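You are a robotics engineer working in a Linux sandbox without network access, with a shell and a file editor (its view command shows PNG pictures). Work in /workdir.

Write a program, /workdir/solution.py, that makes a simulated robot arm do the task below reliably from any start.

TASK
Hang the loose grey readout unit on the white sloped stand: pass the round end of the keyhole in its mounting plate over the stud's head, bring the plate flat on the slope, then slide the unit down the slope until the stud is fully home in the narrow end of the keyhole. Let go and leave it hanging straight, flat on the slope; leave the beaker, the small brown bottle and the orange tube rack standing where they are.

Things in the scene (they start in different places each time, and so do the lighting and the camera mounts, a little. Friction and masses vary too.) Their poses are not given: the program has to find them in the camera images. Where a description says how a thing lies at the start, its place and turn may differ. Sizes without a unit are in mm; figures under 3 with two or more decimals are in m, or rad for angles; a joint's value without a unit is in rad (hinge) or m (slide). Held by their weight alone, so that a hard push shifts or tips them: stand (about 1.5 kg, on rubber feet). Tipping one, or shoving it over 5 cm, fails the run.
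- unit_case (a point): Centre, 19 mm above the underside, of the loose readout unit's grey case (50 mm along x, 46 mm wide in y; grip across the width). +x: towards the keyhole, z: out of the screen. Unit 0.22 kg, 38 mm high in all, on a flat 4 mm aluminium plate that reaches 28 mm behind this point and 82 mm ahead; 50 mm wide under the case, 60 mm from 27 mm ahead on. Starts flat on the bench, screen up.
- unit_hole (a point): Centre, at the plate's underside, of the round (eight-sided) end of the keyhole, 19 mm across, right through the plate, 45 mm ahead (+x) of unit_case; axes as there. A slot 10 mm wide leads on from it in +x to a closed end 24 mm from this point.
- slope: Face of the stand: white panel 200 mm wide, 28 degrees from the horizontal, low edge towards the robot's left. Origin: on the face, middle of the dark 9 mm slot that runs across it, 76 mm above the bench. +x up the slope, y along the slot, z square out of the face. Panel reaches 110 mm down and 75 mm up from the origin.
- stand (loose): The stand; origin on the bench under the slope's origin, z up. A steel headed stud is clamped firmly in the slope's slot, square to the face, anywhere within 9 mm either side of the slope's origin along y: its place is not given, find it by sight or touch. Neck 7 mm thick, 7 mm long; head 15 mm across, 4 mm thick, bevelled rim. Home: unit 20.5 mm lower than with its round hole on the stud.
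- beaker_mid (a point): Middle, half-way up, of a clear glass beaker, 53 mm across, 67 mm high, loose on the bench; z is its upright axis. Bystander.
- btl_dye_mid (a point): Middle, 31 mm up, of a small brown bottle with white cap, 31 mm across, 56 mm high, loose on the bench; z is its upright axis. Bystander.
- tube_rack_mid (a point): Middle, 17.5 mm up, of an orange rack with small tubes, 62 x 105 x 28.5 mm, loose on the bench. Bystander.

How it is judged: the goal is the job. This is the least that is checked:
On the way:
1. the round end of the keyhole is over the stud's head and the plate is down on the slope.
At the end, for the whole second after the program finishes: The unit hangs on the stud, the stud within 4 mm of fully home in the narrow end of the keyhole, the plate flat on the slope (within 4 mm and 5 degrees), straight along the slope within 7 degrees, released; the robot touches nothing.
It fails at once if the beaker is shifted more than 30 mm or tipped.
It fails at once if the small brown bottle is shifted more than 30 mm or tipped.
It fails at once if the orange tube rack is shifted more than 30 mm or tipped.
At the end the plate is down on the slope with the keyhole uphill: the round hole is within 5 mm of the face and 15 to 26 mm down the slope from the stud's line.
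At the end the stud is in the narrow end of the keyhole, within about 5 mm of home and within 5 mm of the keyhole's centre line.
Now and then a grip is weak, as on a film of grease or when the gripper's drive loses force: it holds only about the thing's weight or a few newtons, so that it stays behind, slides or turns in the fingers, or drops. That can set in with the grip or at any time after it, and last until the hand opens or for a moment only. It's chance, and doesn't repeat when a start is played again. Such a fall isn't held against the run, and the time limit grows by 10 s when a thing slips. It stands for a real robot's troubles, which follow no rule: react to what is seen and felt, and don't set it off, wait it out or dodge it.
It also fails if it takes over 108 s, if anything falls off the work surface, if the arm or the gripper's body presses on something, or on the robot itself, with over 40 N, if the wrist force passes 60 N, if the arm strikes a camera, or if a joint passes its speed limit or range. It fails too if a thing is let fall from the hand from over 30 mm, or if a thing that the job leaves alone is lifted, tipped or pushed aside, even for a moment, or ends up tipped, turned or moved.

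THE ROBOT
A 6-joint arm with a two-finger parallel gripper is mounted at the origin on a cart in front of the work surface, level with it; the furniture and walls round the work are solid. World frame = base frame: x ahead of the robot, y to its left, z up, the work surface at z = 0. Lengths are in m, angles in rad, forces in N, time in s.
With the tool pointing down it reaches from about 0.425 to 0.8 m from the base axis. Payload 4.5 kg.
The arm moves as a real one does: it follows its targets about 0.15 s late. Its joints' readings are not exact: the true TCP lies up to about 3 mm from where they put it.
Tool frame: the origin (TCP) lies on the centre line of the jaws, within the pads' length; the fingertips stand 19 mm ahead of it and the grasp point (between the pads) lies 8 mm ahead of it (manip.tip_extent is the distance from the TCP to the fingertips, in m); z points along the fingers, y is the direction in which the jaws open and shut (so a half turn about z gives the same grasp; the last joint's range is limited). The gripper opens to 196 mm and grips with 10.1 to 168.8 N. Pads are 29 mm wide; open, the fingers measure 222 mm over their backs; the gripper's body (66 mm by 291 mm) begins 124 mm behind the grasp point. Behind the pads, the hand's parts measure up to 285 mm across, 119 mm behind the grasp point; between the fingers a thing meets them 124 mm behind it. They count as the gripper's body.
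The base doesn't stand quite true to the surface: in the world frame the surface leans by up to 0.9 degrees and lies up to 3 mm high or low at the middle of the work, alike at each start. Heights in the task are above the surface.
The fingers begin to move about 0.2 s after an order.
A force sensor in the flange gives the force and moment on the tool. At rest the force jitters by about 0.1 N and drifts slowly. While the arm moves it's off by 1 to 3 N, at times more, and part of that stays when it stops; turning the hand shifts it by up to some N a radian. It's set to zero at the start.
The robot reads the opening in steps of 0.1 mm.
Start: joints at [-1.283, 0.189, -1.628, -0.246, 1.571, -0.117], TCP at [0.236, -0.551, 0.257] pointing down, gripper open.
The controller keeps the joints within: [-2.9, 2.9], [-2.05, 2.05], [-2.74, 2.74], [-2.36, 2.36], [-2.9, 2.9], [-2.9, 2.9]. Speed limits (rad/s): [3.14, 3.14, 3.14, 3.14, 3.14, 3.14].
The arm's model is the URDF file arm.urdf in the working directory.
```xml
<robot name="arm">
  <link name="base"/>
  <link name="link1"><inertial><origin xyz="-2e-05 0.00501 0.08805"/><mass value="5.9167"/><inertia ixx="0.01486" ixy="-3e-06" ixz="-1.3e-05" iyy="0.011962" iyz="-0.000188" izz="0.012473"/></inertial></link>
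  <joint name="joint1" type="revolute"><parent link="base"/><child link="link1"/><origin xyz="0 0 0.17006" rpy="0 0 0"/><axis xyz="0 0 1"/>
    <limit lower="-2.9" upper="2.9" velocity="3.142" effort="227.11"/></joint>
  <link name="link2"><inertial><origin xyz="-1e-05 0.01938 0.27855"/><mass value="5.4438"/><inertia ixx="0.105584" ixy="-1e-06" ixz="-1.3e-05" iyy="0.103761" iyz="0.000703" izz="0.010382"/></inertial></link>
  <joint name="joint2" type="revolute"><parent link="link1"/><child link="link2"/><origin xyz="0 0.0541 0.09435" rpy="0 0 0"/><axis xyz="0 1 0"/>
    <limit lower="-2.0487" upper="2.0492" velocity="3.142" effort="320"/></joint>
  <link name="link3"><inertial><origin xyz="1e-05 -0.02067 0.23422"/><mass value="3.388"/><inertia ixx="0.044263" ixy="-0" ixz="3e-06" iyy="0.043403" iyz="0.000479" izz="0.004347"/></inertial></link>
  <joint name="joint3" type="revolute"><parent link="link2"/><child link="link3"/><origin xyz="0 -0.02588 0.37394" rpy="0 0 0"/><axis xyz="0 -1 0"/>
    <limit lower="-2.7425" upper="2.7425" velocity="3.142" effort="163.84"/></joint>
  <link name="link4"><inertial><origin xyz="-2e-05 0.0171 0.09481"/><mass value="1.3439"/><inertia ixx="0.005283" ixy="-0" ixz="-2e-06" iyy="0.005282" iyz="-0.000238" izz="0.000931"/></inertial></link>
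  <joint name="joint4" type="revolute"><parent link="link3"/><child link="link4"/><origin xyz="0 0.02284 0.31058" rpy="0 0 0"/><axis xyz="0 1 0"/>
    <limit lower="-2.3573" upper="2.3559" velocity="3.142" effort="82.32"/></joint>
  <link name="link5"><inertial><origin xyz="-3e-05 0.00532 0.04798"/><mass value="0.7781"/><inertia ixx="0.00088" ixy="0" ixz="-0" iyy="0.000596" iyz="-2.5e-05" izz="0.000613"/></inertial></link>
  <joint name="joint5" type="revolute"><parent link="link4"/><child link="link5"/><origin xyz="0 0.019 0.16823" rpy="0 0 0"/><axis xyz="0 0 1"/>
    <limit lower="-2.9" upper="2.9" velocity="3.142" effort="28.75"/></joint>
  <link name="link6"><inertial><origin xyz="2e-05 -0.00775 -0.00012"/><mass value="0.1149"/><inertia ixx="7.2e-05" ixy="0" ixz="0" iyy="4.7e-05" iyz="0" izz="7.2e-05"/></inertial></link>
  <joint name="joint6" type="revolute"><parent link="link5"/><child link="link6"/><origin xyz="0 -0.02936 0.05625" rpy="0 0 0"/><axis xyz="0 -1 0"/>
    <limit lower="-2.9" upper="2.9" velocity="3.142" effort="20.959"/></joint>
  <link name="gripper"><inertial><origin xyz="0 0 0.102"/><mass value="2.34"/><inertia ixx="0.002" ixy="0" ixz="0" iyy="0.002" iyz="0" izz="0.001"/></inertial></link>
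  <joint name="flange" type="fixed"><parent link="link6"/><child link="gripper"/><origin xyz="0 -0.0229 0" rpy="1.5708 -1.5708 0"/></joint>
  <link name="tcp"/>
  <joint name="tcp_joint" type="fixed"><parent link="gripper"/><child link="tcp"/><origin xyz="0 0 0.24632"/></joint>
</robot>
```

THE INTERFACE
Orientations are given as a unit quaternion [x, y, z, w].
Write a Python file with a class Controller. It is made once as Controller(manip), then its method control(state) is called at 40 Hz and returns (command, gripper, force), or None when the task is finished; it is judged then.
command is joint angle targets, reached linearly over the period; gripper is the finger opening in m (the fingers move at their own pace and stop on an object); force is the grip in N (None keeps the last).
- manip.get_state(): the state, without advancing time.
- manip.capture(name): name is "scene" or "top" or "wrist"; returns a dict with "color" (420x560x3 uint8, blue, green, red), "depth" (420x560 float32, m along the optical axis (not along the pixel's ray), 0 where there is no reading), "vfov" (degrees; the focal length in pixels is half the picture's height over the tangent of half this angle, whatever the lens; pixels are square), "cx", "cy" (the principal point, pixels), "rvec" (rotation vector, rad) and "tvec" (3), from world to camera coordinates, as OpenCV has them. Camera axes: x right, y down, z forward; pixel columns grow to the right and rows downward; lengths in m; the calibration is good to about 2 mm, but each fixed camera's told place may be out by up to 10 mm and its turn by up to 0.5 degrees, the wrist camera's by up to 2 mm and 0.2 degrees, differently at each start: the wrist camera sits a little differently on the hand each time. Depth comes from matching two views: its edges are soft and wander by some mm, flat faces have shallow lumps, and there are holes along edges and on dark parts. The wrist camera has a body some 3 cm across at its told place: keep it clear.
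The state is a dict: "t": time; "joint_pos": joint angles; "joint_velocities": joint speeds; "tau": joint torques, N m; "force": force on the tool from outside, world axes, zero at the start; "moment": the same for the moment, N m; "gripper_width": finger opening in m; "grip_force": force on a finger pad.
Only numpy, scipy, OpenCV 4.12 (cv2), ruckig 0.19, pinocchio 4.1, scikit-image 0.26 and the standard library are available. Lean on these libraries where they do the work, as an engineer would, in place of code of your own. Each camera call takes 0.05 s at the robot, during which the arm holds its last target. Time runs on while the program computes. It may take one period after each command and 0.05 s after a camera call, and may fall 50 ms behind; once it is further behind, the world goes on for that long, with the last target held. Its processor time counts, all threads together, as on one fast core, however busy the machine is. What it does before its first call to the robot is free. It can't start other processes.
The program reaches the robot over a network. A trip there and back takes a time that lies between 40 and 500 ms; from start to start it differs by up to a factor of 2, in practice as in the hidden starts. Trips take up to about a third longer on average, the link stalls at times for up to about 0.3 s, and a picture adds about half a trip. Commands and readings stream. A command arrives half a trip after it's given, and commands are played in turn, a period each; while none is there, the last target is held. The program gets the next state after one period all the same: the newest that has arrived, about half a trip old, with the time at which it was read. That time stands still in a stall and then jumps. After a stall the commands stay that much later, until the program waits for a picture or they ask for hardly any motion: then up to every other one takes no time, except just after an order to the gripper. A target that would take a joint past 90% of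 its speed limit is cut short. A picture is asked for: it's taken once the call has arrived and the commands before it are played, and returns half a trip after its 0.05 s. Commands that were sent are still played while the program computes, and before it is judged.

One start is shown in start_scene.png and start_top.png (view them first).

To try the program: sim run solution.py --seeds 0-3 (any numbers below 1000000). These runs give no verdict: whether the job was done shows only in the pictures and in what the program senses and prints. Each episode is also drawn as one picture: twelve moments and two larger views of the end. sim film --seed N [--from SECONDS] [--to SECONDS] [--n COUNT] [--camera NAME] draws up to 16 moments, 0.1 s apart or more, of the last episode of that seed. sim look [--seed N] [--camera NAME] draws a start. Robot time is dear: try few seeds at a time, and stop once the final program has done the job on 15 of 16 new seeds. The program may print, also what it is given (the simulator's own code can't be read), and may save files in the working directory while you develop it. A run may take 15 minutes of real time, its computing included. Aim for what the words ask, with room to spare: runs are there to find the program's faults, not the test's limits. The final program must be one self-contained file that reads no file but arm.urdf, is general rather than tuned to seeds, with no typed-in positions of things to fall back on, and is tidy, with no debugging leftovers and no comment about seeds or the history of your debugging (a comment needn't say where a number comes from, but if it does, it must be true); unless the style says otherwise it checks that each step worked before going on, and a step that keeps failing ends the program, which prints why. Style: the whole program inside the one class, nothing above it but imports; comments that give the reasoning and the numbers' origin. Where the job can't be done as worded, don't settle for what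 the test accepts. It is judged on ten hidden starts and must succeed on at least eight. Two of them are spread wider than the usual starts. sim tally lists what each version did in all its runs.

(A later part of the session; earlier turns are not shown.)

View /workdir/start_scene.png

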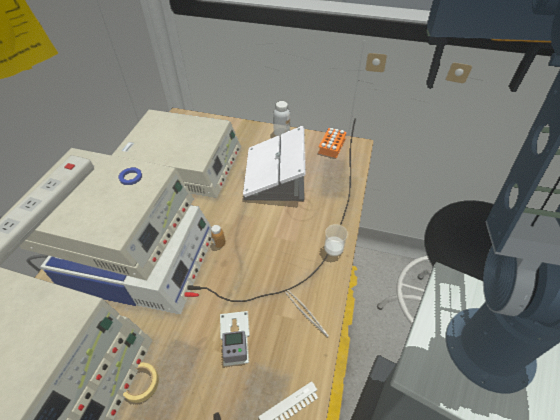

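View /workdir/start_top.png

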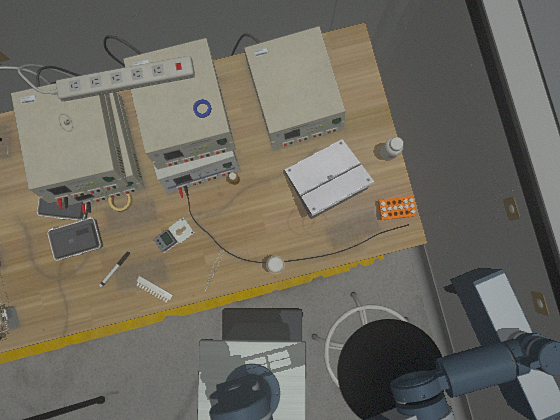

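```bash
cd /workdir; cat > solution.py <<'E'
import itertools
from collections import deque
from types import SimpleNamespace

import cv2
import numpy as np
import pinocchio as pin
from scipy import ndimage
from scipy.optimize import least_squares
from scipy.spatial.transform import Rotation


class Controller:
    """Hangs the readout unit on the stud of the sloped stand.

    The top camera gives the bench, the obstacles and rough poses. Everything fine is
    measured with the wrist camera, which sees the held unit and the stud in one picture,
    so that the errors of its mount and of the joints drop out of their difference.
    The job is one generator (job); each yield is one control period.

    Poses are 4x4 matrices, lengths in m. The unit's frame has its origin on the plate's
    underside below the case's centre, x towards the keyhole. The stud's frame has its
    origin on the slope's face on the stud's axis, x uphill, z out of the face.
    """

    DT = 1 / 40

    # From the task's description.
    SLOPE = np.radians(28)
    SLOT_HEIGHT = 0.076
    PANEL_DOWN, PANEL_UP, PANEL_HALF = 0.110, 0.075, 0.100
    HEAD_TOP, HEAD_RADIUS = 0.011, 0.0075
    PLATE_TOP, CASE_TOP = 0.004, 0.038
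    CASE_LENGTH, CASE_WIDTH = 0.050, 0.046
    HOLE_X = 0.045
    HOME = 0.0205
    BEAKER_HEIGHT = 0.067

    # Markings on the unit, measured in rectified wrist pictures.
    SCREEN_X = 0.009
    BEZEL_HALF, SCREEN_HALF = (0.012, 0.018), (0.010, 0.0155)
    BUTTON_X, BUTTON_Y, BUTTON_RADIUS = -0.015, 0.011, 0.0035
    RIVET_X, RIVET_Y, RIVET_RADIUS = 0.076, 0.025, 0.003

    # The plate puts the centre of mass a little ahead of the case's centre. The TCP's
    # height leaves the fingertips (19 mm further on) 7 mm above the plate's ledge.
    GRIP_X, GRIP_Z = 0.006, 0.030
    GRIP_FORCE = 50.0
    OPENING = 0.074     # 12 mm or more on each side of the case
    BACK_OFF = 0.045    # lifts the fingertips well over the case's top
    LIFT = 0.022        # clears the stud's head, and is a harmless height to drop from

    # Obstacle map: cell size, corner and shape of a grid over all that the hand can reach.
    CELL, MAP_CORNER, MAP_SHAPE = 0.005, np.array([0.0, -0.9]), (200, 340)
    LEVEL, LEVELS = 0.01, 50

    class Setback(Exception):
        """A step did not work, but the job can be taken up again from a new look."""

    class Stuck(Exception):
        """There is no way to go on."""

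    def __init__(self, manip):
        self.manip = manip
        self.model = pin.buildModelFromUrdf("arm.urdf")
        self.data = self.model.createData()
        self.tcp = self.model.getFrameId("tcp")
        self.q_max = self.model.upperPositionLimit - 0.04
        self.make_unit_model()
        self.state = self.q = self.q_park = None
        self.opening = self.OPENING
        self.forces = deque(maxlen=4)
        self.bench = self.stud = self.unit = None
        self.in_hand = None      # the unit's pose in the tool frame while it is held
        self.held_width = None
        self.script = self.job()

    def control(self, state):
        self.state = state
        self.forces.append(np.array(state["force"]))
        if self.q is None:
            self.q = self.q_park = np.array(state["joint_pos"])
        try:
            next(self.script)
        except StopIteration:
            return None
        except self.Stuck as why:
            self.say(f"giving up: {why}")
            return None
        return self.q, self.opening, self.GRIP_FORCE

    def say(self, text):
        print(f"[{self.state['t']:5.1f} s] {text}")

    # ------------------------------------------------------------------ the job

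    def job(self):
        self.survey()
        yield from self.look_at_stand()
        setbacks = 0
        while setbacks < 6:
            try:
                if self.in_hand is not None:
                    yield from self.set_aside()
                yield from self.look_at_unit()
                if self.is_hung():
                    self.say("the unit hangs on the stud")
                    return
                yield from self.handle_unit()
            except self.Setback as why:
                self.say(f"setback: {why}")
                setbacks += 1
        if self.in_hand is not None:
            try:
                yield from self.set_aside()
            except self.Setback as why:
                self.say(f"could not set the unit down: {why}")
        raise self.Stuck("too many setbacks")

    def handle_unit(self):
        """Takes the unit from wherever it lies to the stud, and lets go."""
        grip = self.choose_grip(self.unit)
        if grip is None:
            # The wrist can't turn that far, or the wide hand would meet the instruments.
            self.say("no room for the hanging grip: moving the unit first")
            grip = self.choose_grip(self.unit, any_side=True)
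            if grip is None:
                raise self.Stuck("the hand can't reach the unit from any side")
            yield from self.pick(grip)
            yield from self.lift()
            yield from self.set_aside()
            return
        threaded = self.is_threaded()
        yield from self.pick(grip)
        if not threaded:
            yield from self.lift()
            yield from self.aim()
            yield from self.lower_over_stud()
        yield from self.slide_home()
        yield from self.release()

    def look_at_stand(self):
        # From 80 mm over the stud the whole panel is in view, clear of the fingers.
        yield from self.travel(self.stud @ self.pose([-0.03, 0, 0.08]) @ self.hand_down())
        view = yield from self.look()
        if not self.measure_stud(view, search=0.04):
            raise self.Stuck("no stud found on the slope")

    def look_at_unit(self):
        """Measures the loose unit from close by; searches if it isn't where it was."""
        if self.is_threaded():
            view = yield from self.look()
            if self.measure_loose_unit(view):
                return
        for camera in (None, "scene", "top"):
            if camera == "top":
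                yield from self.travel(self.fk(self.q_park))   # out of the camera's way
            if camera:
                rough = self.find_unit((yield from self.look(camera)))
                if rough is None:
                    continue
                self.unit = rough
            yield from self.travel(self.viewpoint())
            if self.measure_loose_unit((yield from self.look())):
                return
        raise self.Stuck("the unit is not to be seen lying screen up")

    def viewpoint(self):
        """A reachable pose over the unit, turned as nearly like the grip as can be."""
        heading = np.arctan2(self.unit[1, 0], self.unit[0, 0])
        for rise, turn in itertools.product((0.14, 0.20), (0, 0.4, -0.4, 1.5, -1.5)):
            place = self.pose(self.unit[:3, 3] + [0, 0, rise], yaw=heading + turn)
            tool = place @ self.pose([-0.01, 0, 0]) @ self.hand_down()
            if self.ik(tool) is not None and self.room([tool]) > 0.005:
                return tool
        raise self.Stuck("the unit lies out of reach")

    def pick(self, grip):
        tool = self.unit @ grip
        yield from self.travel(tool @ self.pose([0, 0, -self.BACK_OFF]))
        yield from self.settle()
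        if (yield from self.glide(tool, 0.04, limit=10)):
            yield from self.glide(tool @ self.pose([0, 0, -self.BACK_OFF]), 0.08)
            raise self.Setback("the fingers met something on the way down")
        yield from self.move_fingers(0.0)
        width = self.state["gripper_width"]
        expected = self.CASE_WIDTH if abs(grip[1, 1]) > 0.5 else self.CASE_LENGTH
        if abs(width - expected) > 0.004:
            yield from self.release()
            raise self.Setback(f"the jaws shut to {width * 1000:.1f} mm")
        self.in_hand, self.held_width = np.linalg.inv(grip), width

    def lift(self):
        before = self.fk(self.q)
        yield from self.glide(self.pose(self.unit[:3, 2] * self.LIFT) @ before, 0.06)
        # Shutting the jaws may push the unit a few mm, by the camera mount's error.
        yield from self.check_hold(shift=0.005, turn=5)

    def aim(self):
        """Brings the keyhole's round end over the stud's head, 5 mm clear of it."""
        # First stop: the plate's front edge 18 mm short of the stud, so both are in view.
        for gap in (0.02, 0.04, 0.06, 0.09):
            if self.room([self.tool_on_slope(-0.055, gap)]) > 0.003:
                break
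        yield from self.travel(self.tool_on_slope(-0.055, gap))
        view = yield from self.check_hold()
        if not self.measure_stud(view):
            raise self.Setback("the stud is not where it was")
        if gap > 0.02:
            yield from self.glide(self.tool_on_slope(0, gap), 0.08)
        for _ in range(3):
            yield from self.glide(self.tool_on_slope(0, self.HEAD_TOP + 0.005), 0.07)
            yield from self.check_hold()
            seat = self.seat()
            # The hole leaves the head 2 mm all round.
            if np.hypot(seat.along, seat.across) < 0.0007 and seat.tilt < 1.0:
                return
        raise self.Setback("the unit keeps moving in the fingers")

    def lower_over_stud(self):
        normal = self.stud[:3, 2]
        blocked = yield from self.glide(self.tool_on_slope(0, 0.0015), 0.008, limit=6)
        if not blocked:
            yield from self.feel(-normal, 0.004)
        view = yield from self.check_hold(shift=0.008, turn=8)
        self.measure_stud(view)
        seat = self.seat()
        self.say(f"lowered: {self.describe(seat)}")
        if not self.is_threaded():
            yield from self.glide(self.pose(normal * self.LIFT) @ self.fk(self.q), 0.04)
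            raise self.Setback("the plate did not come down over the stud")

    def slide_home(self):
        """Slides the plate down the slope, under the head, until the slot's end is felt."""
        # The neck is 3 mm longer than the plate is thick: gliding 0.5 mm over the face
        # keeps the plate under the head without dragging the stand.
        gap = 0.0005
        for _ in range(2):
            yield from self.glide(self.tool_on_slope(self.seat().along, gap), 0.01, limit=8)
            blocked = yield from self.glide(self.tool_on_slope(0.001 - self.HOME, gap), 0.012, limit=6)
            if not blocked:
                yield from self.feel(-self.stud[:3, 0], 0.003)
            view = yield from self.check_hold(shift=np.inf, turn=np.inf)
            self.measure_stud(view)
            self.say(f"slid: {self.describe(self.seat())}")
            if self.is_hung(margin=0.001):
                return
        yield from self.release()
        raise self.Setback("the unit did not slide home")

    def set_aside(self):
        """Puts the held unit down on clear bench, where the hanging grip can take it."""
        if self.is_threaded():
            yield from self.release()
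            return
        tool = self.choose_resting_place()
        above = self.pose([0, 0, self.LIFT]) @ tool
        if self.height(self.unit[:3, 3]) > 1.5 * self.LIFT or \
                np.linalg.norm(above[:3] - self.fk(self.q)[:3]) > 0.1:
            yield from self.travel(above)
            # It may have slid further on the way.
            yield from self.check_hold(shift=np.inf, turn=np.inf)
        else:
            yield from self.settle()
        tool = self.fk(self.q)
        drop = self.height(self.apply(self.unit, self.underside)).min()
        yield from self.glide(self.pose([0, 0, -max(drop - 0.001, 0)]) @ tool, 0.02, limit=5)
        yield from self.release()

    def release(self):
        if self.in_hand is not None:
            self.unit = self.fk(self.q) @ self.in_hand
        self.in_hand = None
        yield from self.move_fingers(self.OPENING)
        yield from self.glide(self.fk(self.q) @ self.pose([0, 0, -self.BACK_OFF]), 0.08)

    def check_hold(self, shift=0.003, turn=3):
        """Looks at the held unit; a move of over shift (m) or turn (degrees) is a slip."""
        view = yield from self.look()
        tool = self.fk(self.q)
        expected = tool @ self.in_hand
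        seen = self.fit_unit(view, expected)
        if seen is None:
            seen = self.find_unit(view)
        if seen is None or self.has_dropped():
            yield from self.lose_unit(expected if seen is None else seen)
        moved = np.linalg.inv(expected) @ seen
        self.unit, self.in_hand = seen, np.linalg.inv(tool) @ seen
        distance = np.linalg.norm(moved[:3, 3])
        angle = np.degrees(Rotation.from_matrix(moved[:3, :3]).magnitude())
        if distance > shift or angle > turn:
            raise self.Setback(f"the unit slipped {distance * 1000:.0f} mm and {angle:.0f} degrees")
        return view

    def has_dropped(self):
        return self.in_hand is not None and self.state["gripper_width"] < self.held_width - 0.015

    def lose_unit(self, last_pose):
        self.in_hand = None
        self.unit = last_pose
        yield from self.glide(self.pose([0, 0, 0.03]) @ self.fk(self.q), 0.1)
        self.opening = self.OPENING
        raise self.Setback("the unit has left the fingers")

    def tool_on_slope(self, along, gap):
        """The tool's pose that holds the round hole `along` uphill of the stud, `gap` over the face."""
        return self.stud @ self.pose([along - self.HOLE_X, 0, gap]) @ np.linalg.inv(self.in_hand)

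    def seat(self):
        """How the unit sits: its round hole in the stud's frame (m), tilt and skew (degrees)."""
        hole = np.linalg.inv(self.stud) @ self.unit @ self.pose([self.HOLE_X, 0, 0])
        return SimpleNamespace(along=hole[0, 3], across=hole[1, 3], gap=hole[2, 3],
                               tilt=np.degrees(np.arccos(min(hole[2, 2], 1.0))),
                               skew=np.degrees(np.arctan2(hole[1, 0], hole[0, 0])))

    @staticmethod
    def describe(seat):
        return (f"hole {seat.along * 1000:.1f} mm along, {seat.across * 1000:.1f} across, "
                f"{seat.gap * 1000:.1f} up; tilt {seat.tilt:.1f}, skew {seat.skew:.1f} degrees")

    def is_threaded(self):
        """The plate is down, with the stud somewhere in the keyhole."""
        seat = self.seat()
        return (-self.HOME - 0.004 < seat.along < 0.004 and abs(seat.across) < 0.008
                and seat.gap < 0.004 and seat.tilt < 8)

    def is_hung(self, margin=0.002):
        seat = self.seat()
        return (abs(seat.along + self.HOME) < margin and abs(seat.across) < 0.003
                and abs(seat.gap) < 0.002 and seat.tilt < 2.5 and abs(seat.skew) < 4)

    # ------------------------------------------------------------------ planning

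    def choose_grip(self, unit, any_side=False):
        """The tool's pose in the unit's frame, or None if no grip is within reach and clear.

        The hanging grip is across the width with the camera on the keyhole's side.
        Leaning the hand about the jaws' axis keeps the pads flat and swings its body aside.
        """
        best, best_score = None, -np.inf
        for quarter, lean in itertools.product(range(4) if any_side else [0], (0, 12, -12, 24, -24)):
            lean = np.radians(lean)
            # A leaning pad's corner, 14.5 mm off its middle, hangs lower.
            place = [self.GRIP_X * (quarter % 2 == 0), 0, self.GRIP_Z + 0.01 * abs(np.sin(lean))]
            grip = self.pose(place, yaw=quarter * np.pi / 2, pitch=lean) @ self.hand_down()
            tools = [unit @ grip @ self.pose([0, 0, -back]) for back in (0, self.BACK_OFF)]
            if not any_side:
                tools += [self.stud @ self.pose([x - self.HOLE_X, 0, z]) @ grip
                          for x, z in ((-0.055, 0.02), (0, 0.016), (-self.HOME, 0))]
            room = self.room(tools[:2], held=False)
            score = min(room, 0.012) - 0.02 * abs(lean) - 0.001 * (quarter % 2)
            if room > 0 and score > best_score and all(self.ik(t) is not None for t in tools):
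                best, best_score = grip, score
        return best

    def choose_resting_place(self):
        """The tool's pose that rests the held unit on bare bench, with little to travel."""
        here = self.fk(self.q) @ self.in_hand
        heading = np.arctan2(here[1, 0], here[0, 0])
        steps = np.arange(-15, 16) * 0.025
        moves = np.array(list(itertools.product(steps, steps, np.radians(np.arange(-180, 180, 30)))))
        spots = moves + [here[0, 3], here[1, 3], heading]
        # Keep within the tool-down reach, and the plate's length away from the bench's edge.
        radius = np.hypot(spots[:, 0], spots[:, 1])
        usable = (radius > 0.45) & (radius < 0.70) & (self.inland[self.cells(spots[:, :2])] > 0.06)
        moves, spots = moves[usable], spots[usable]
        turned = np.exp(1j * spots[:, 2:]) * (self.underside[:, 0] + 1j * self.underside[:, 1])
        footprints = np.dstack([turned.real, turned.imag]) + spots[:, None, :2]
        cells = self.cells(footprints)
        cost = (np.hypot(moves[:, 0], moves[:, 1]) + 0.03 * np.abs(moves[:, 2])
                + 1.0 * self.litter[cells].mean(axis=1))
        clear = self.clearance[0][cells].min(axis=1) > 0.02
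        for x, y, yaw in spots[clear][np.argsort(cost[clear])][:400]:
            rest = self.bench @ self.pose([x, y, 0], yaw=yaw)
            tool = rest @ np.linalg.inv(self.in_hand)
            regrip = rest @ self.pose([self.GRIP_X, 0, self.GRIP_Z]) @ self.hand_down()
            if self.room([tool]) > 0.003 and self.room([regrip], held=False) > 0.012:
                joints = [self.ik(tool), self.ik(regrip)]
                if all(q is not None and abs(q[5]) < 2.7 for q in joints):
                    return tool
        raise self.Stuck("no free place to set the unit down")

    def travel(self, goal):
        """Moves by the lowest, straightest clear way: a unit that slips should not fall far."""
        start, q_goal = self.fk(self.q), self.ik(goal)
        if q_goal is None:
            raise self.Stuck("a pose is out of reach")
        needed = min(0.008, self.room([start]) - 0.002, self.room([goal]) - 0.002)
        ways = itertools.product((0, 0.07, 0.09, 0.11, 0.13, 0.16, 0.19, 0.23, 0.28, 0.34),
                                 (0, -0.04, 0.04, -0.08, 0.08))
        for cruise, bulge in sorted(ways, key=lambda way: way[0] + 0.4 * abs(way[1])):
            ends = [self.ik(self.pose([0, 0, max(cruise - end[2, 3], 0)]) @ end, q)
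                    for end, q in ((start, self.q), (goal, q_goal))]
            if ends[0] is None or ends[1] is None:
                continue
            q_mid = (ends[0] + ends[1]) / 2
            mid = self.fk(q_mid)
            mid[:2, 3] *= 1 + bulge / np.linalg.norm(mid[:2, 3])
            q_mid = self.ik(mid, q_mid)
            if q_mid is None:
                continue
            path = self.round_corners([self.q, ends[0], q_mid, ends[1], q_goal])
            if self.room([self.fk(q) for q in path]) >= needed:
                yield from self.follow(path, 0.2 if self.in_hand is not None else 0.3)
                return
        raise self.Stuck("no clear way for the hand")

    def round_corners(self, corners):
        corners = np.array(corners)
        length = np.r_[0, np.cumsum(self.step_times(corners, 0.2) + 1e-6)]
        even = np.linspace(0, length[-1], 60)
        path = np.column_stack([np.interp(even, length, joint) for joint in corners.T])
        # Mirroring through the ends keeps them in place under the smoothing.
        padded = np.pad(path, ((10, 10), (0, 0)), "reflect", reflect_type="odd")
        return ndimage.gaussian_filter1d(padded, 2.0, axis=0)[10:-10]

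    def room(self, tools, held=True):
        """The least room left, beyond the safety margins, round the hand and what it holds."""
        points = self.hand_points
        if held and self.in_hand is not None:
            points = np.vstack([points, self.apply(self.in_hand, self.underside)])
        points = np.vstack([self.apply(tool, points) for tool in tools])
        level = np.clip(self.height(points) / self.LEVEL, 0, self.LEVELS - 1).astype(int)
        # 10 mm allows for the top camera's soft edges and what is left of its offset.
        mapped = self.clearance[(level,) + self.cells(points[:, :2])].min() - 0.010
        local = self.apply(np.linalg.inv(self.stud), points)
        over_stand = np.maximum(self.beside_stand(local), local[:, 2]).min() - 0.003
        off_stud = np.linalg.norm(local - [0, 0, 0.007], axis=1).min() - 0.010
        return min(mapped, over_stand, off_stud)

    def beside_stand(self, local):
        """Level distance from the panel's outline, of points given in the stud's frame."""
        cos, sin = np.cos(self.SLOPE), np.sin(self.SLOPE)
        uphill = local[..., 0] * cos - local[..., 2] * sin
        # The stud may sit 9 mm off the panel's middle.
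        return np.maximum.reduce([uphill - self.PANEL_UP * cos, -uphill - self.PANEL_DOWN * cos,
                                  np.abs(local[..., 1]) - self.PANEL_HALF - 0.009])

    def make_hand_model(self, camera):
        """Points on the open fingers, the gripper's body and the camera, in the tool frame."""
        tip, jaw = self.manip.tip_extent, self.OPENING / 2
        fingers = self.grid([-0.0145, 0, 0.0145], [-jaw - 0.013, -jaw, jaw, jaw + 0.013],
                            np.linspace(-0.1, tip, 6))
        body = self.grid(np.linspace(-0.033, 0.033, 4), np.linspace(-0.146, 0.146, 15), [-0.111, -0.24])
        lens = camera + self.grid([-0.02, 0.02], [-0.02, 0.02], [0.02])
        self.hand_points = np.vstack([fingers, body, lens])

    # ------------------------------------------------------------------ motion

    def fk(self, q):
        pin.framesForwardKinematics(self.model, self.data, q)
        return self.data.oMf[self.tcp].homogeneous

    def ik(self, tool, q=None):
        """Joints for a pose, in the arm's starting posture; None if out of range."""
        if q is None:
            # With the tool down, its heading is joint 1 less joint 6.
            q = self.q_park.copy()
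            q[0] = np.arctan2(tool[1, 3], tool[0, 3])
            q[5] = q[0] - np.arctan2(tool[1, 0], tool[0, 0])
        target = pin.SE3(tool)
        for _ in range(40):
            self.fk(q)
            error = pin.log6(self.data.oMf[self.tcp].actInv(target)).vector
            if np.linalg.norm(error) < 1e-6:
                q = (q + np.pi) % (2 * np.pi) - np.pi
                return q if np.all(np.abs(q) < self.q_max) and q[2] < -0.2 else None
            jacobian = pin.computeFrameJacobian(self.model, self.data, q, self.tcp)
            step = np.linalg.lstsq(jacobian, error, rcond=1e-4)[0]
            q = q + step / max(1.0, np.abs(step).max() / 0.4)
        return None

    def step_times(self, path, speed):
        """Seconds for each step of a joint path at a mean TCP speed and 1.1 rad/s at most."""
        places = np.array([self.fk(q)[:3, 3] for q in path])
        return np.maximum(np.linalg.norm(np.diff(places, axis=0), axis=1) / speed,
                          np.abs(np.diff(path, axis=0)).max(axis=1) / 1.1)

    def follow(self, path, speed, limit=25.0):
        """Plays a joint path; returns True if it stopped at a force change of over limit (N).

        A half cosine peaks at 1.57 times the mean speed, about half the joints' limit.
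        """
        times = np.r_[0, np.cumsum(self.step_times(path, speed) + 1e-6)]
        duration = times[-1] + 0.3
        rest_force = np.mean(self.forces, axis=0)
        clock, rate, lost_at = 0.0, 1.0, None
        while clock < duration and rate > 0:
            clock = min(clock + rate * self.DT, duration)
            reached = times[-1] * (1 - np.cos(np.pi * clock / duration)) / 2
            self.q = np.array([np.interp(reached, times, joint) for joint in path.T])
            yield
            # Turning the hand shifts the force reading, so long moves follow its drift.
            force = np.mean(self.forces, axis=0)
            if limit > 20:
                rest_force += 0.03 * (force - rest_force)
            if np.linalg.norm(force - rest_force) > limit:
                yield from self.back_to(np.array(self.state["joint_pos"]))
                if limit > 20:
                    raise self.Setback("the hand ran into something")
                return True
            if lost_at is None and self.has_dropped():
                lost_at = self.fk(np.array(self.state["joint_pos"])) @ self.in_hand
            if lost_at is not None:
                rate -= 0.1     # brake over a quarter of a second
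        if lost_at is not None:
            yield from self.lose_unit(lost_at)
        return False

    def glide(self, goal, speed, limit=25.0):
        """A straight move of the tool; see follow."""
        start = pin.SE3(self.fk(self.q))
        path = [self.q]
        for share in np.linspace(0, 1, 9)[1:]:
            path.append(self.ik(pin.SE3.Interpolate(start, pin.SE3(goal), share).homogeneous, path[-1]))
            if path[-1] is None:
                raise self.Stuck("a straight move leaves the joints' range")
        return (yield from self.follow(np.array(path), speed, limit))

    def feel(self, direction, distance):
        """Creeps on until something pushes back, and rests where it first touched.

        Readings and commands take up to 0.7 s round; at 1.2 mm/s that overshoots under 1 mm.
        """
        yield from self.settle()
        start, rest_force = self.fk(self.q), np.mean(self.forces, axis=0)
        for reach in np.arange(0, distance, 0.0012 * self.DT):
            self.q = self.ik(self.pose(direction * reach) @ start, self.q)
            yield
            if (rest_force - np.mean(self.forces, axis=0)) @ direction > 3.0:
                yield from self.back_to(np.array(self.state["joint_pos"]))
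                return True
        return False

    def back_to(self, q):
        """Takes back the motion that was sent while a contact's news was on its way."""
        for self.q in np.linspace(self.q, q, 2 + int(np.abs(self.q - q).max() / 0.01))[1:]:
            yield

    def settle(self):
        """Waits until the readings show the arm at rest on its target, 2 s at most."""
        still = 0
        for _ in range(80):
            yield
            there = np.abs(self.state["joint_pos"] - self.q).max() < 0.001
            still = still + 1 if there and np.abs(self.state["joint_velocities"]).max() < 0.01 else 0
            if still >= 4:
                return

    def move_fingers(self, opening):
        """Orders an opening and waits until the fingers have moved and come to rest."""
        self.opening = opening
        first, widths = self.state["gripper_width"], deque(maxlen=8)
        start = self.state["t"]
        while self.state["t"] - start < 3.0:
            yield
            width = self.state["gripper_width"]
            if not widths or self.state["t"] > widths[-1][0]:    # time stands still in a stall
                widths.append((self.state["t"], width))
            if abs(width - first) > 0.004 and len(widths) == 8 and abs(width - widths[0][1]) < 0.0004:
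                return

    # ------------------------------------------------------------------ the scene from above

    def look(self, camera="wrist"):
        yield from self.settle()
        view = self.capture(camera)
        yield
        return view

    def capture(self, camera):
        shot = self.manip.capture(camera)
        depth = shot["depth"]
        focal = depth.shape[0] / 2 / np.tan(np.radians(shot["vfov"]) / 2)
        to_camera = np.eye(4)
        to_camera[:3, :3] = Rotation.from_rotvec(shot["rvec"]).as_matrix()
        to_camera[:3, 3] = shot["tvec"]
        rows, columns = np.indices(depth.shape)
        rays = np.dstack([(columns - shot["cx"]) / focal, (rows - shot["cy"]) / focal, np.ones(depth.shape)])
        points = self.apply(np.linalg.inv(to_camera), rays * np.where(depth > 0, depth, np.nan)[..., None])
        colour = cv2.GaussianBlur(shot["color"].astype(np.float32), (0, 0), 0.6)
        blue, green, red = cv2.split(colour)
        return SimpleNamespace(close=camera == "wrist", points=points, depth=depth, to_camera=to_camera,
                               focal=focal, centre=np.array([shot["cx"], shot["cy"]]),
                               grey=colour.mean(axis=2), blue=blue, green=green, red=red,
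                               greenness=(green - red) / (green + 10))

    def survey(self):
        """Finds the bench, the stand, the unit and all that is in the way."""
        tool = self.fk(self.q)
        lens = np.linalg.inv(self.capture("wrist").to_camera @ tool)[:3, 3]
        self.make_hand_model(lens)
        view = self.capture("top")
        points = view.points[view.depth > 0]
        radius = np.hypot(points[:, 0], points[:, 1])
        low = points[(np.abs(points[:, 2]) < 0.03) & (radius > 0.4) & (radius < 0.8)]
        self.bench = self.level_frame(*self.fit_plane(low[::3], (0.015, 0.008, 0.005)))

        # The arm stands in the picture too: leave out what is near the line from base to tool.
        towards_tool = tool[:2, 3] / np.linalg.norm(tool[:2, 3])
        nearest = np.clip(points[:, :2] @ towards_tool, 0, np.linalg.norm(tool[:2, 3]))
        arm = np.linalg.norm(points[:, :2] - nearest[:, None] * towards_tool, axis=1) < 0.18
        keep = ~(arm & ((points[:, 2] > 0.15) | (radius < 0.2)))
        heights = np.full(self.MAP_SHAPE, -1.0, np.float32)
        np.maximum.at(heights, self.cells(points[keep, :2]), self.height(points[keep]))
        heights = ndimage.median_filter(ndimage.grey_closing(heights, 3), 3)

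        # Bare wood is redder than it is blue, in shade too; litter too flat for the depth is not.
        litter = np.zeros(self.MAP_SHAPE, bool)
        drab = ((view.red - view.blue) / (view.red + 10))[view.depth > 0]
        on_bench = np.abs(self.height(points)) < 0.015
        litter[self.cells(points[on_bench & (drab < 0.5 * np.median(drab[on_bench])), :2])] = True

        self.stud = self.find_stand(heights)
        self.unit = self.find_unit(view)
        if self.unit is None:
            self.unit = self.find_unit(self.capture("scene"))
        if self.unit is None:
            raise self.Stuck("the unit is not to be seen")

        # The stand is allowed for by its shape, and the unit is no obstacle to its own grip.
        places = self.apply(self.bench, self.map_points(np.zeros(self.MAP_SHAPE)))
        own = self.apply(np.linalg.inv(self.unit), places)
        own = (own[..., 0] > -0.038) & (own[..., 0] < 0.088) & (np.abs(own[..., 1]) < 0.036)
        stand = self.beside_stand(self.apply(np.linalg.inv(self.stud), places)) < 0.008
        heights[(own & (heights < self.CASE_TOP + 0.012)) | stand] = 0
        self.inland = ndimage.distance_transform_edt(ndimage.binary_fill_holes(heights > -0.03)) * self.CELL
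        self.litter = ndimage.binary_dilation((litter & ~own) | stand, iterations=2)
        # Leads under 15 mm across are dropped; they lie across the unit itself at times.
        heights = ndimage.grey_opening(heights, 3)
        # The depth looks through glass, so whatever stands up may be as high as the beaker.
        self.heights = np.where(heights > 0.022, np.maximum(heights, self.BEAKER_HEIGHT), heights)
        self.map_anchor = self.unit[:2, 3].copy()
        self.make_clearance()

    def make_clearance(self):
        """For each level, the distance to whatever reaches to within 10 mm below it."""
        self.clearance = self.CELL * np.array([
            cv2.distanceTransform((self.heights < max(self.LEVEL * level - 0.01, 0.014)).astype(np.uint8),
                                  cv2.DIST_L2, 5) for level in range(self.LEVELS)])

    def find_stand(self, heights):
        """The slope's rough frame, from the largest patch that leans by about 28 degrees."""
        smooth = ndimage.gaussian_filter(heights, 1.5)
        lean = np.arctan(np.hypot(*np.gradient(smooth, self.CELL)))
        sloped = (np.abs(lean - self.SLOPE) < 0.17) & (smooth > 0.02) & (smooth < 0.125)
        labels, count = ndimage.label(ndimage.binary_opening(sloped, iterations=3))
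        if count == 0:
            raise self.Stuck("the stand is not to be seen")
        patch = labels == np.argmax(np.bincount(labels.ravel())[1:]) + 1
        points = self.map_points(heights)
        middle, normal = self.fit_plane(points[patch], (0.008, 0.005))
        # Grow the patch to the whole panel, whose middle it need not share.
        on_plane = (np.abs((points - middle) @ normal) < 0.006) & (heights > 0.03)
        panel = ndimage.binary_propagation(patch, mask=ndimage.binary_opening(on_plane, iterations=2))
        frame = self.slope_frame(points[panel].mean(axis=0), normal, np.array([0, 0, 1.0]))
        return self.bench @ frame @ self.pose([(self.SLOT_HEIGHT - frame[2, 3]) / np.sin(self.SLOPE), 0, 0])

    def cells(self, places):
        index = np.round((places - self.map_corner) / self.CELL).astype(int)
        return tuple(np.clip(index[..., axis], 0, size - 1) for axis, size in enumerate(self.MAP_SHAPE))

    def map_points(self, heights):
        return np.dstack([np.moveaxis(np.indices(self.MAP_SHAPE), 0, 2) * self.CELL + self.map_corner, heights])

    def height(self, points):
        return (points - self.bench[:3, 3]) @ self.bench[:3, 2]

    # ------------------------------------------------------------------ the stud from close by

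    def measure_stud(self, view, search=0.011):
        """Refits the slope's face and the stud near their last place; False if not found."""
        points = view.points[view.depth > 0]
        local = self.apply(np.linalg.inv(self.stud), points)
        x, y, z = local.T
        face = ((x > -0.09) & (x < 0.06) & (np.abs(x) > 0.008) & (np.abs(y) < 0.085)
                & (np.abs(z) < 0.5 * search))
        if self.unit is not None:
            own = self.apply(np.linalg.inv(self.unit), points)
            face &= ~((own[:, 0] > -0.034) & (own[:, 0] < 0.088) & (np.abs(own[:, 1]) < 0.036))
        if face.sum() < 2000:
            return False
        middle, normal = self.fit_plane(points[face][::3], (0.005, 0.002, 0.0015))
        foot = self.stud[:3, 3] - normal * ((self.stud[:3, 3] - middle) @ normal)
        frame = self.slope_frame(foot, normal, self.bench[:3, 2])

        # The depth finds the head to about a mm ...
        local = self.apply(np.linalg.inv(frame), points)
        head = local[(np.abs(local[:, 2] - self.HEAD_TOP) < 0.003) & (np.hypot(*local[:, :2].T) < search), :2]
        if len(head) < 80:
            return False
        rough = np.median(head, axis=0)
        # ... and its outline in the picture does the rest. The rim is lighter than the slot
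        # and darker than the face, so edges count either way; the root keeps shadows' edges from ruling.
        angles = np.linspace(0, 2 * np.pi, 48, endpoint=False)
        ring = np.column_stack([np.cos(angles), np.sin(angles), np.zeros(48)])
        steps = np.arange(-12, 13) * 0.0002
        centres = self.grid(rough[0] + steps, rough[1] + steps, [self.HEAD_TOP - 0.002])
        inner, outer = (np.log(5 + self.sample(view, view.grey, self.apply(frame, centres[:, None] + r * ring)))
                        for r in (self.HEAD_RADIUS - 0.0005, self.HEAD_RADIUS + 0.0005))
        centre = centres[np.argmax(np.sqrt(np.abs(outer - inner)).sum(axis=1))]
        self.stud = frame @ self.pose([centre[0], centre[1], 0])
        return True

    # ------------------------------------------------------------------ the unit in a picture

    def make_unit_model(self):
        self.underside = np.vstack([self.grid(np.linspace(-0.028, 0.015, 4), np.linspace(-0.025, 0.025, 4), [0]),
                                    self.grid(np.linspace(0.027, 0.082, 5), np.linspace(-0.03, 0.03, 5), [0])])
        top = self.grid(np.arange(-0.021, 0.0215, 0.002), np.arange(-0.019, 0.0195, 0.002), [self.CASE_TOP])
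        plate = self.grid(np.arange(0.034, 0.071, 0.004), [-0.025, -0.02, -0.015, 0.015, 0.02, 0.025],
                          [self.PLATE_TOP])
        self.flats = np.vstack([top[::5], plate, plate + [0.002, 0, 0]])

        # Rough looks, for finding the heading: a dark screen and buttons on grey, a bright plate.
        buttons = [(self.BUTTON_X, side * self.BUTTON_Y) for side in (1, 0, -1)]
        dark = np.all(np.abs(top[:, :2] - [self.SCREEN_X, 0]) < self.BEZEL_HALF, axis=1)
        for button in buttons[:2]:
            dark |= np.linalg.norm(top[:, :2] - button, axis=1) < self.BUTTON_RADIUS
        self.look_points = np.vstack([top, plate])
        self.look_shades = np.r_[np.where(dark, -0.8, 0.0), np.full(len(plate), 0.8)]

        # Sharp edges, each point with its direction from dark to light.
        points, normals = [], []
        for axis, side in itertools.product((0, 1), (-1, 1)):
            for share in np.linspace(-0.85, 0.85, 12):
                offset = np.zeros(3)
                offset[axis], offset[1 - axis] = side * self.BEZEL_HALF[axis], share * self.BEZEL_HALF[1 - axis]
                points.append(offset + [self.SCREEN_X, 0, self.CASE_TOP])
                normals.append(side * np.eye(3)[axis])
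        discs = [(x, y, self.CASE_TOP, self.BUTTON_RADIUS) for x, y in buttons[:2]]
        discs += [(self.RIVET_X, side * self.RIVET_Y, self.PLATE_TOP, self.RIVET_RADIUS) for side in (1, -1)]
        for (x, y, z, radius), angle in itertools.product(discs, np.arange(16) * np.pi / 8):
            normals.append(np.array([np.cos(angle), np.sin(angle), 0]))
            points.append(radius * normals[-1] + [x, y, z])
        self.edge_points, self.edge_normals = np.array(points), np.array(normals)

    def find_unit(self, view):
        """The unit's pose, found by its green screen; rough from a fixed camera. None if unseen."""
        teal = (view.greenness > 0.17) & (view.green > 0.9 * view.blue) & (view.green > 15)
        labels, _ = ndimage.label(ndimage.binary_opening(teal, np.ones((2, 2))))
        best, best_score = None, 0.6
        for index, box in enumerate(ndimage.find_objects(labels), 1):
            blob = labels[box] == index
            known = blob & (view.depth[box] > 0)
            if known.sum() < 8:
                continue
            area = blob.sum() * (np.median(view.depth[box][known]) / view.focal) ** 2
            screen = view.points[box][known].mean(axis=0)
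            if not (2e-4 < area < 1e-3 and 0.02 < self.height(screen) < 0.35):
                continue
            normal = self.bench[:3, 2]
            if view.close:
                near = np.linalg.norm(view.points - screen, axis=2) < 0.018
                _, normal = self.fit_plane(view.points[near], (0.002,))
            frame = self.level_frame(screen, normal)
            frame[:3, 3] = screen
            poses = [frame @ self.pose(yaw=yaw) @ self.pose([-self.SCREEN_X, 0, -self.CASE_TOP])
                     for yaw in np.radians(np.arange(0, 360, 3))]
            places = np.array([self.apply(pose, self.look_points) for pose in poses])
            shades = np.log(5 + self.sample(view, view.grey, places))
            scores = np.corrcoef(self.look_shades, shades)[0, 1:]
            pose = poses[np.argmax(scores)]
            if view.close:
                pose = self.fit_unit(view, pose)
                if pose is not None:
                    return pose
            elif scores.max() > best_score and self.height(screen) < 0.16:
                best, best_score = pose, scores.max()
        return best

    def fit_unit(self, view, pose):
        """Refines a pose on the markings' edges and the flats' depth; None if they don't fit."""
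        for reach in (0.0035, 0.002, 0.001):
            steps = np.arange(-reach, reach + 1e-6, 0.0001)
            probes = self.edge_points[:, None] + steps[:, None] * self.edge_normals[:, None]
            rises = ndimage.gaussian_filter1d(self.sample(view, view.grey, self.apply(pose, probes)), 3, order=1)
            peaks = rises.argmax(axis=1)
            found = (peaks > 0) & (peaks < len(steps) - 1) & (rises.max(axis=1) > 0.4)
            # Each edge seen is a plane through the lens that its model point must lie in.
            lens = np.linalg.inv(view.to_camera @ pose)[:3, 3]
            sight = probes[np.arange(len(peaks)), peaks] - lens
            across = np.cross(sight, np.cross(self.edge_normals, [0, 0, 1]))
            across /= np.linalg.norm(across, axis=1, keepdims=True)
            pixels = np.round(self.project(view, self.apply(pose, self.flats))).astype(int)
            pixels = np.clip(pixels, 0, np.array(view.depth.shape)[::-1] - 1)
            surface = self.apply(np.linalg.inv(pose), view.points[pixels[:, 1], pixels[:, 0]])
            flat = np.abs(surface[:, 2] - self.flats[:, 2]) < 0.003 + 2 * reach
            if found.sum() < 40 or flat.sum() < 60:
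                return None

            def misfit(change):
                turn = Rotation.from_rotvec(change[3:]).as_matrix()
                edges = ((self.edge_points @ turn.T + change[:3] - lens) * across).sum(axis=1)
                depths = (surface[flat] - change[:3]) @ turn[:, 2] - self.flats[flat, 2]
                return np.r_[edges[found] / 0.0003, depths / 0.0008]    # in units of their noise

            fit = least_squares(misfit, np.zeros(6), loss="cauchy", x_scale=[1e-3] * 3 + [0.02] * 3, max_nfev=25)
            change = self.pose(fit.x[:3])
            change[:3, :3] = Rotation.from_rotvec(fit.x[3:]).as_matrix()
            pose = pose @ change
        good = np.abs(fit.fun) < 1.5
        edges_fit = good[:found.sum()].sum() / len(found)
        flats_fit = good[found.sum():].sum() / len(flat)
        return pose if edges_fit > 0.65 and flats_fit > 0.5 else None

    def measure_loose_unit(self, view):
        seen = self.find_unit(view)
        if seen is None:
            return False
        if self.map_anchor is not None:
            # The first close look shows how far the top camera's map is out.
            self.map_corner = self.map_corner + seen[:2, 3] - self.map_anchor
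            self.bench[2, 3] += self.height(seen[:3, 3])
            self.map_anchor = None
        self.unit = seen
        if self.is_threaded():
            self.measure_stud(view)
            self.say(f"let go: {self.describe(self.seat())}")
        return True

    # ------------------------------------------------------------------ geometry

    def project(self, view, points):
        local = self.apply(view.to_camera, points)
        return local[..., :2] / local[..., 2:] * view.focal + view.centre

    def sample(self, view, image, points):
        pixels = self.project(view, points)
        return ndimage.map_coordinates(image, [pixels[..., 1], pixels[..., 0]], order=1, mode="nearest")

    @staticmethod
    def apply(pose, points):
        return points @ pose[:3, :3].T + pose[:3, 3]

    @staticmethod
    def grid(xs, ys, zs):
        return np.array(list(itertools.product(xs, ys, zs)), float)

    @staticmethod
    def pose(place=(0, 0, 0), yaw=0.0, pitch=0.0):
        matrix = np.eye(4)
        matrix[:3, :3] = pin.rpy.rpyToMatrix(0.0, float(pitch), float(yaw))
        matrix[:3, 3] = place
        return matrix

    @staticmethod
    def hand_down():
        """The tool pointing down a frame's z, with the wrist camera on its +x side."""
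        return np.diag([1.0, -1.0, -1.0, 1.0])

    @staticmethod
    def fit_plane(points, tolerances):
        """A point and the upward normal of a plane, refitted on ever closer points."""
        near = points
        for tolerance in (*tolerances, np.inf):
            middle = near.mean(axis=0)
            normal = np.linalg.eigh(np.cov(near.T))[1][:, 0]
            near = points[np.abs((points - middle) @ normal) < tolerance]
        return middle, normal * np.sign(normal[2])

    @staticmethod
    def level_frame(point, normal):
        """A frame in a plane, as near the world's in heading and place as can be."""
        frame = np.eye(4)
        frame[:3, :3] = Rotation.align_vectors([normal], [[0, 0, 1]])[0].as_matrix()
        frame[2, 3] = point @ normal / normal[2]
        return frame

    @staticmethod
    def slope_frame(origin, normal, up):
        level = np.cross(normal, up)
        level /= np.linalg.norm(level)
        frame = np.eye(4)
        frame[:3] = np.column_stack([np.cross(level, normal), level, normal, origin])
        return frame
E
sed -i 's/    CELL, MAP_CORNER, MAP_SHAPE = 0.005, np.array(\[0.0, -0.9\]), (200, 340)/    CELL, MAP_CORNER, MAP_SHAPE = 0.005, (0.0, -0.9), (200, 340)/; s/^        self.held_width = None$/        self.held_width = None\n        self.map_corner = np.array(self.MAP_CORNER)/' solution.py
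cat > off.py <<'E'
from u import *
import time,solution,sys
class M:
    tip_extent=.019
    def __init__(s,d):s.d=d
    def capture(s,n):return s.d[n]
def mk(d):
    c=solution.Controller(M(d));c.state=d['st'];c.q=c.q_park=d['st']['joint_pos'];c.forces.append(np.zeros(3));c.survey();return c
def yaw(T):return np.arctan2(T[1,0],T[0,0])
if __name__=='__main__':
  ims=[]
  for f in sorted(glob.glob('d/c*')):
    d=pickle.load(open(f,'rb'));t=time.time();c=mk(d);t=time.time()-t
    s=c.find_unit(c.capture('scene'));g=c.choose_grip(c.unit)
    print('%.2f'%t,c.unit[:3,3],'%.2f'%yaw(c.unit),None if s is None else (s[:3,3],round(yaw(s),2)),c.stud[:3,3],'%.2f'%yaw(c.stud),None if g is None else (g[:3,2],c.room([c.unit@g])))
    im=hm(c.heights[...,None]*[1,1,1],0,.25);im[c.litter]=im[c.litter]//2+100;im[c.inland==0]=0;ims.append(cv2.resize(im[::-1,::-1],None,fx=2,fy=2,interpolation=0))
  cv2.imwrite('m.png',np.vstack([np.hstack(ims[i:i+2]) for i in (0,2,4,6)]))
  for f in sorted(glob.glob('d/e*')):
    C,L=pickle.load(open(f,'rb'));C={c['tag']:c for c in C}
    c=mk(dict(top=C['top'],wrist=d['wrist'],st=d['st']))
    for k in ('stand','stand_far','short','unit_far','unit','pre','grip','lift','short','over'):
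      c.manip.d['wrist']=C[k];v=c.capture('wrist');t=time.time()
      u=c.find_unit(v);t=time.time()-t
      if u is not None:
        c.unit=u;h=np.linalg.inv(fk(C[k]['q']))@u;print(k,'unit',u[:3,3]*1000,np.degrees(yaw(u)).round(2),u[:3,2],'hand',(h@[.045,0,0,1])[:3]*1000,h[:3,2],'%.2f'%t)
      if k in('stand','stand_far','short'):print(k,c.measure_stud(v,.04 if k=='stand' else .011),c.stud[:3,3]*1000,c.stud[:3,2])
E
python3 off.py
```

View /workdir/m.png

```text
0.93 [0.4006 0.2086 0.0043] 1.83 (array([0.4032, 0.2195, 0.0017]), np.float64(1.83)) [ 0.5186 -0.1994  0.085 ] -2.55 (array([ 0.,  0., -1.]), np.float32(0.087999985))
0.35 [0.5267 0.2694 0.0052] 0.58 (array([ 0.5148,  0.2747, -0.0063]), np.float64(0.58)) [ 0.5636 -0.1191  0.082 ] -2.75 (array([ 0.,  0., -1.]), np.float32(0.014984498))
0.38 [0.4606 0.1758 0.0033] -0.42 (array([ 0.471 ,  0.1665, -0.0003]), np.float64(-0.42)) [ 0.5773 -0.2737  0.0776] -2.39 (array([ 0.,  0., -1.]), np.float32(0.060000002))
0.33 [0.4998 0.1756 0.0064] -0.16 (array([0.4861, 0.1724, 0.0034]), np.float64(-0.05)) [ 0.6339 -0.2598  0.0833] -2.76 (array([-0.2079,  0.    , -0.9781]), np.float32(0.043953493))
0.42 [ 0.5329  0.2883 -0.0045] -1.83 (array([0.5336, 0.2878, 0.0058]), np.float64(-1.88)) [ 0.5195 -0.1249  0.0719] -2.61 None
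0.42 [ 0.417   0.2427 -0.0055] -0.16 (array([0.4192, 0.2418, 0.0065]), np.float64(-0.1)) [ 0.5207 -0.1554  0.0713] -2.63 (array([ 0.,  0., -1.]), np.float32(0.10484498))
0.34 [0.504  0.3074 0.0017] -0.84 (array([0.511 , 0.3155, 0.0061]), np.float64(-0.84)) [ 0.6409 -0.2777  0.0806] -2.47 None
0.44 [ 0.4923  0.1854 -0.0045] 2.36 (array([ 0.4835,  0.1872, -0.0025]), np.float64(2.36)) [ 0.6065 -0.154   0.0736] -2.56 (array([ 0.,  0., -1.]), np.float32(0.03))
stand True [ 629.5109 -267.96     77.7645] [0.4342 0.1826 0.8821]
stand_far True [ 629.5124 -267.8474   77.8011] [0.4353 0.1824 0.8816]
short unit [ 713.2026 -218.4074   50.1644] -124.31 [0.4212 0.1785 0.8892] hand [ 47.1199 -23.7261  30.5852] [ 0.0135  0.0014 -0.9999] 0.05
short True [ 629.0475 -267.3931   77.3419] [0.4346 0.1823 0.882 ]
unit_far unit [494.2416 175.645    3.6319] -7.28 [ 0.01   -0.0142  0.9998] hand [ 40.2326   1.2446 156.8959] [ 0.011   0.0134 -0.9998] 0.07
unit unit [494.2645 175.0053   3.4496] -7.19 [ 0.0125 -0.0095  0.9999] hand [40.3042  1.8122 87.161 ] [ 0.0131  0.0086 -0.9999] 0.04
pre unit [494.1262 174.8809   2.9143] -7.11 [ 0.0066 -0.0029  1.    ] hand [ 47.1481 -24.245   30.8887] [ 0.0071 -0.0017 -1.    ] 0.05
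grip unit [493.5456 174.3045   3.1936] -7.13 [ 0.0107 -0.0094  0.9999] hand [ 47.0364 -23.4229  30.8265] [ 0.0142  0.0011 -0.9999] 0.05
lift unit [493.4614 174.2676  29.441 ] -7.12 [ 0.0112 -0.0076  0.9999] hand [ 46.9901 -23.3447  31.1039] [ 0.0136 -0.0007 -0.9999] 0.05
short unit [ 713.2026 -218.4074   50.1644] -124.31 [0.4212 0.1785 0.8892] hand [ 47.1199 -23.7261  30.5852] [ 0.0135  0.0014 -0.9999] 0.05
short True [ 629.0507 -267.3911   77.3479] [0.4345 0.1822 0.882 ]
over unit [ 666.3882 -244.2845   84.3012] -124.25 [0.4219 0.1758 0.8894] hand [ 46.4028 -23.0744  31.3932] [ 0.014  -0.0014 -0.9999] 0.04
stand True [ 585.8379 -293.546    76.9662] [0.3546 0.3084 0.8827]
stand_far True [ 585.9842 -293.2094   76.5048] [0.3554 0.308  0.8825]
short unit [ 649.3908 -213.4497   54.6659] 173.85 [0.3437 0.3035 0.8887] hand [46.8752 30.9648 30.8597] [ 0.0125  0.0101 -0.9999] 0.05
short True [ 585.3294 -293.2941   76.5977] [0.3547 0.309  0.8824]
unit_far unit [469.1468 166.0859   2.0462] -23.99 [ 0.004  -0.0075  1.    ] hand [ 56.0344   0.2709 158.2538] [ 0.007   0.0047 -1.    ] 0.06
unit unit [469.1046 165.6538   2.1076] -23.89 [ 0.0093 -0.0051  0.9999] hand [56.193   0.5929 88.3683] [ 0.0106  0.0002 -0.9999] 0.06
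pre unit [468.2424 165.0893   2.146 ] -23.92 [ 0.0082 -0.0046  1.    ] hand [47.0407 38.0712 30.7938] [ 0.0067  0.0066 -1.    ] 0.07
grip unit [467.8331 174.4739   2.0352] -28.14 [ 0.0092 -0.0044  0.9999] hand [46.8879 31.3979 30.9401] [ 0.0078  0.0066 -0.9999] 0.06
lift unit [467.5907 174.5195  29.355 ] -28.08 [ 0.0141 -0.0008  0.9999] hand [46.6936 31.2593 31.2202] [ 0.0134  0.0044 -0.9999] 0.06
short unit [ 649.3908 -213.4497   54.6659] 173.85 [0.3437 0.3035 0.8887] hand [46.8752 30.9648 30.8597] [ 0.0125  0.0101 -0.9999] 0.07
short True [ 585.3337 -293.291    76.6088] [0.3547 0.309  0.8824]
over unit [ 602.0724 -252.8624   87.0777] 173.97 [0.3442 0.2981 0.8903] hand [46.5324 31.3284 31.1289] [ 0.016   0.0056 -0.9999] 0.07
```

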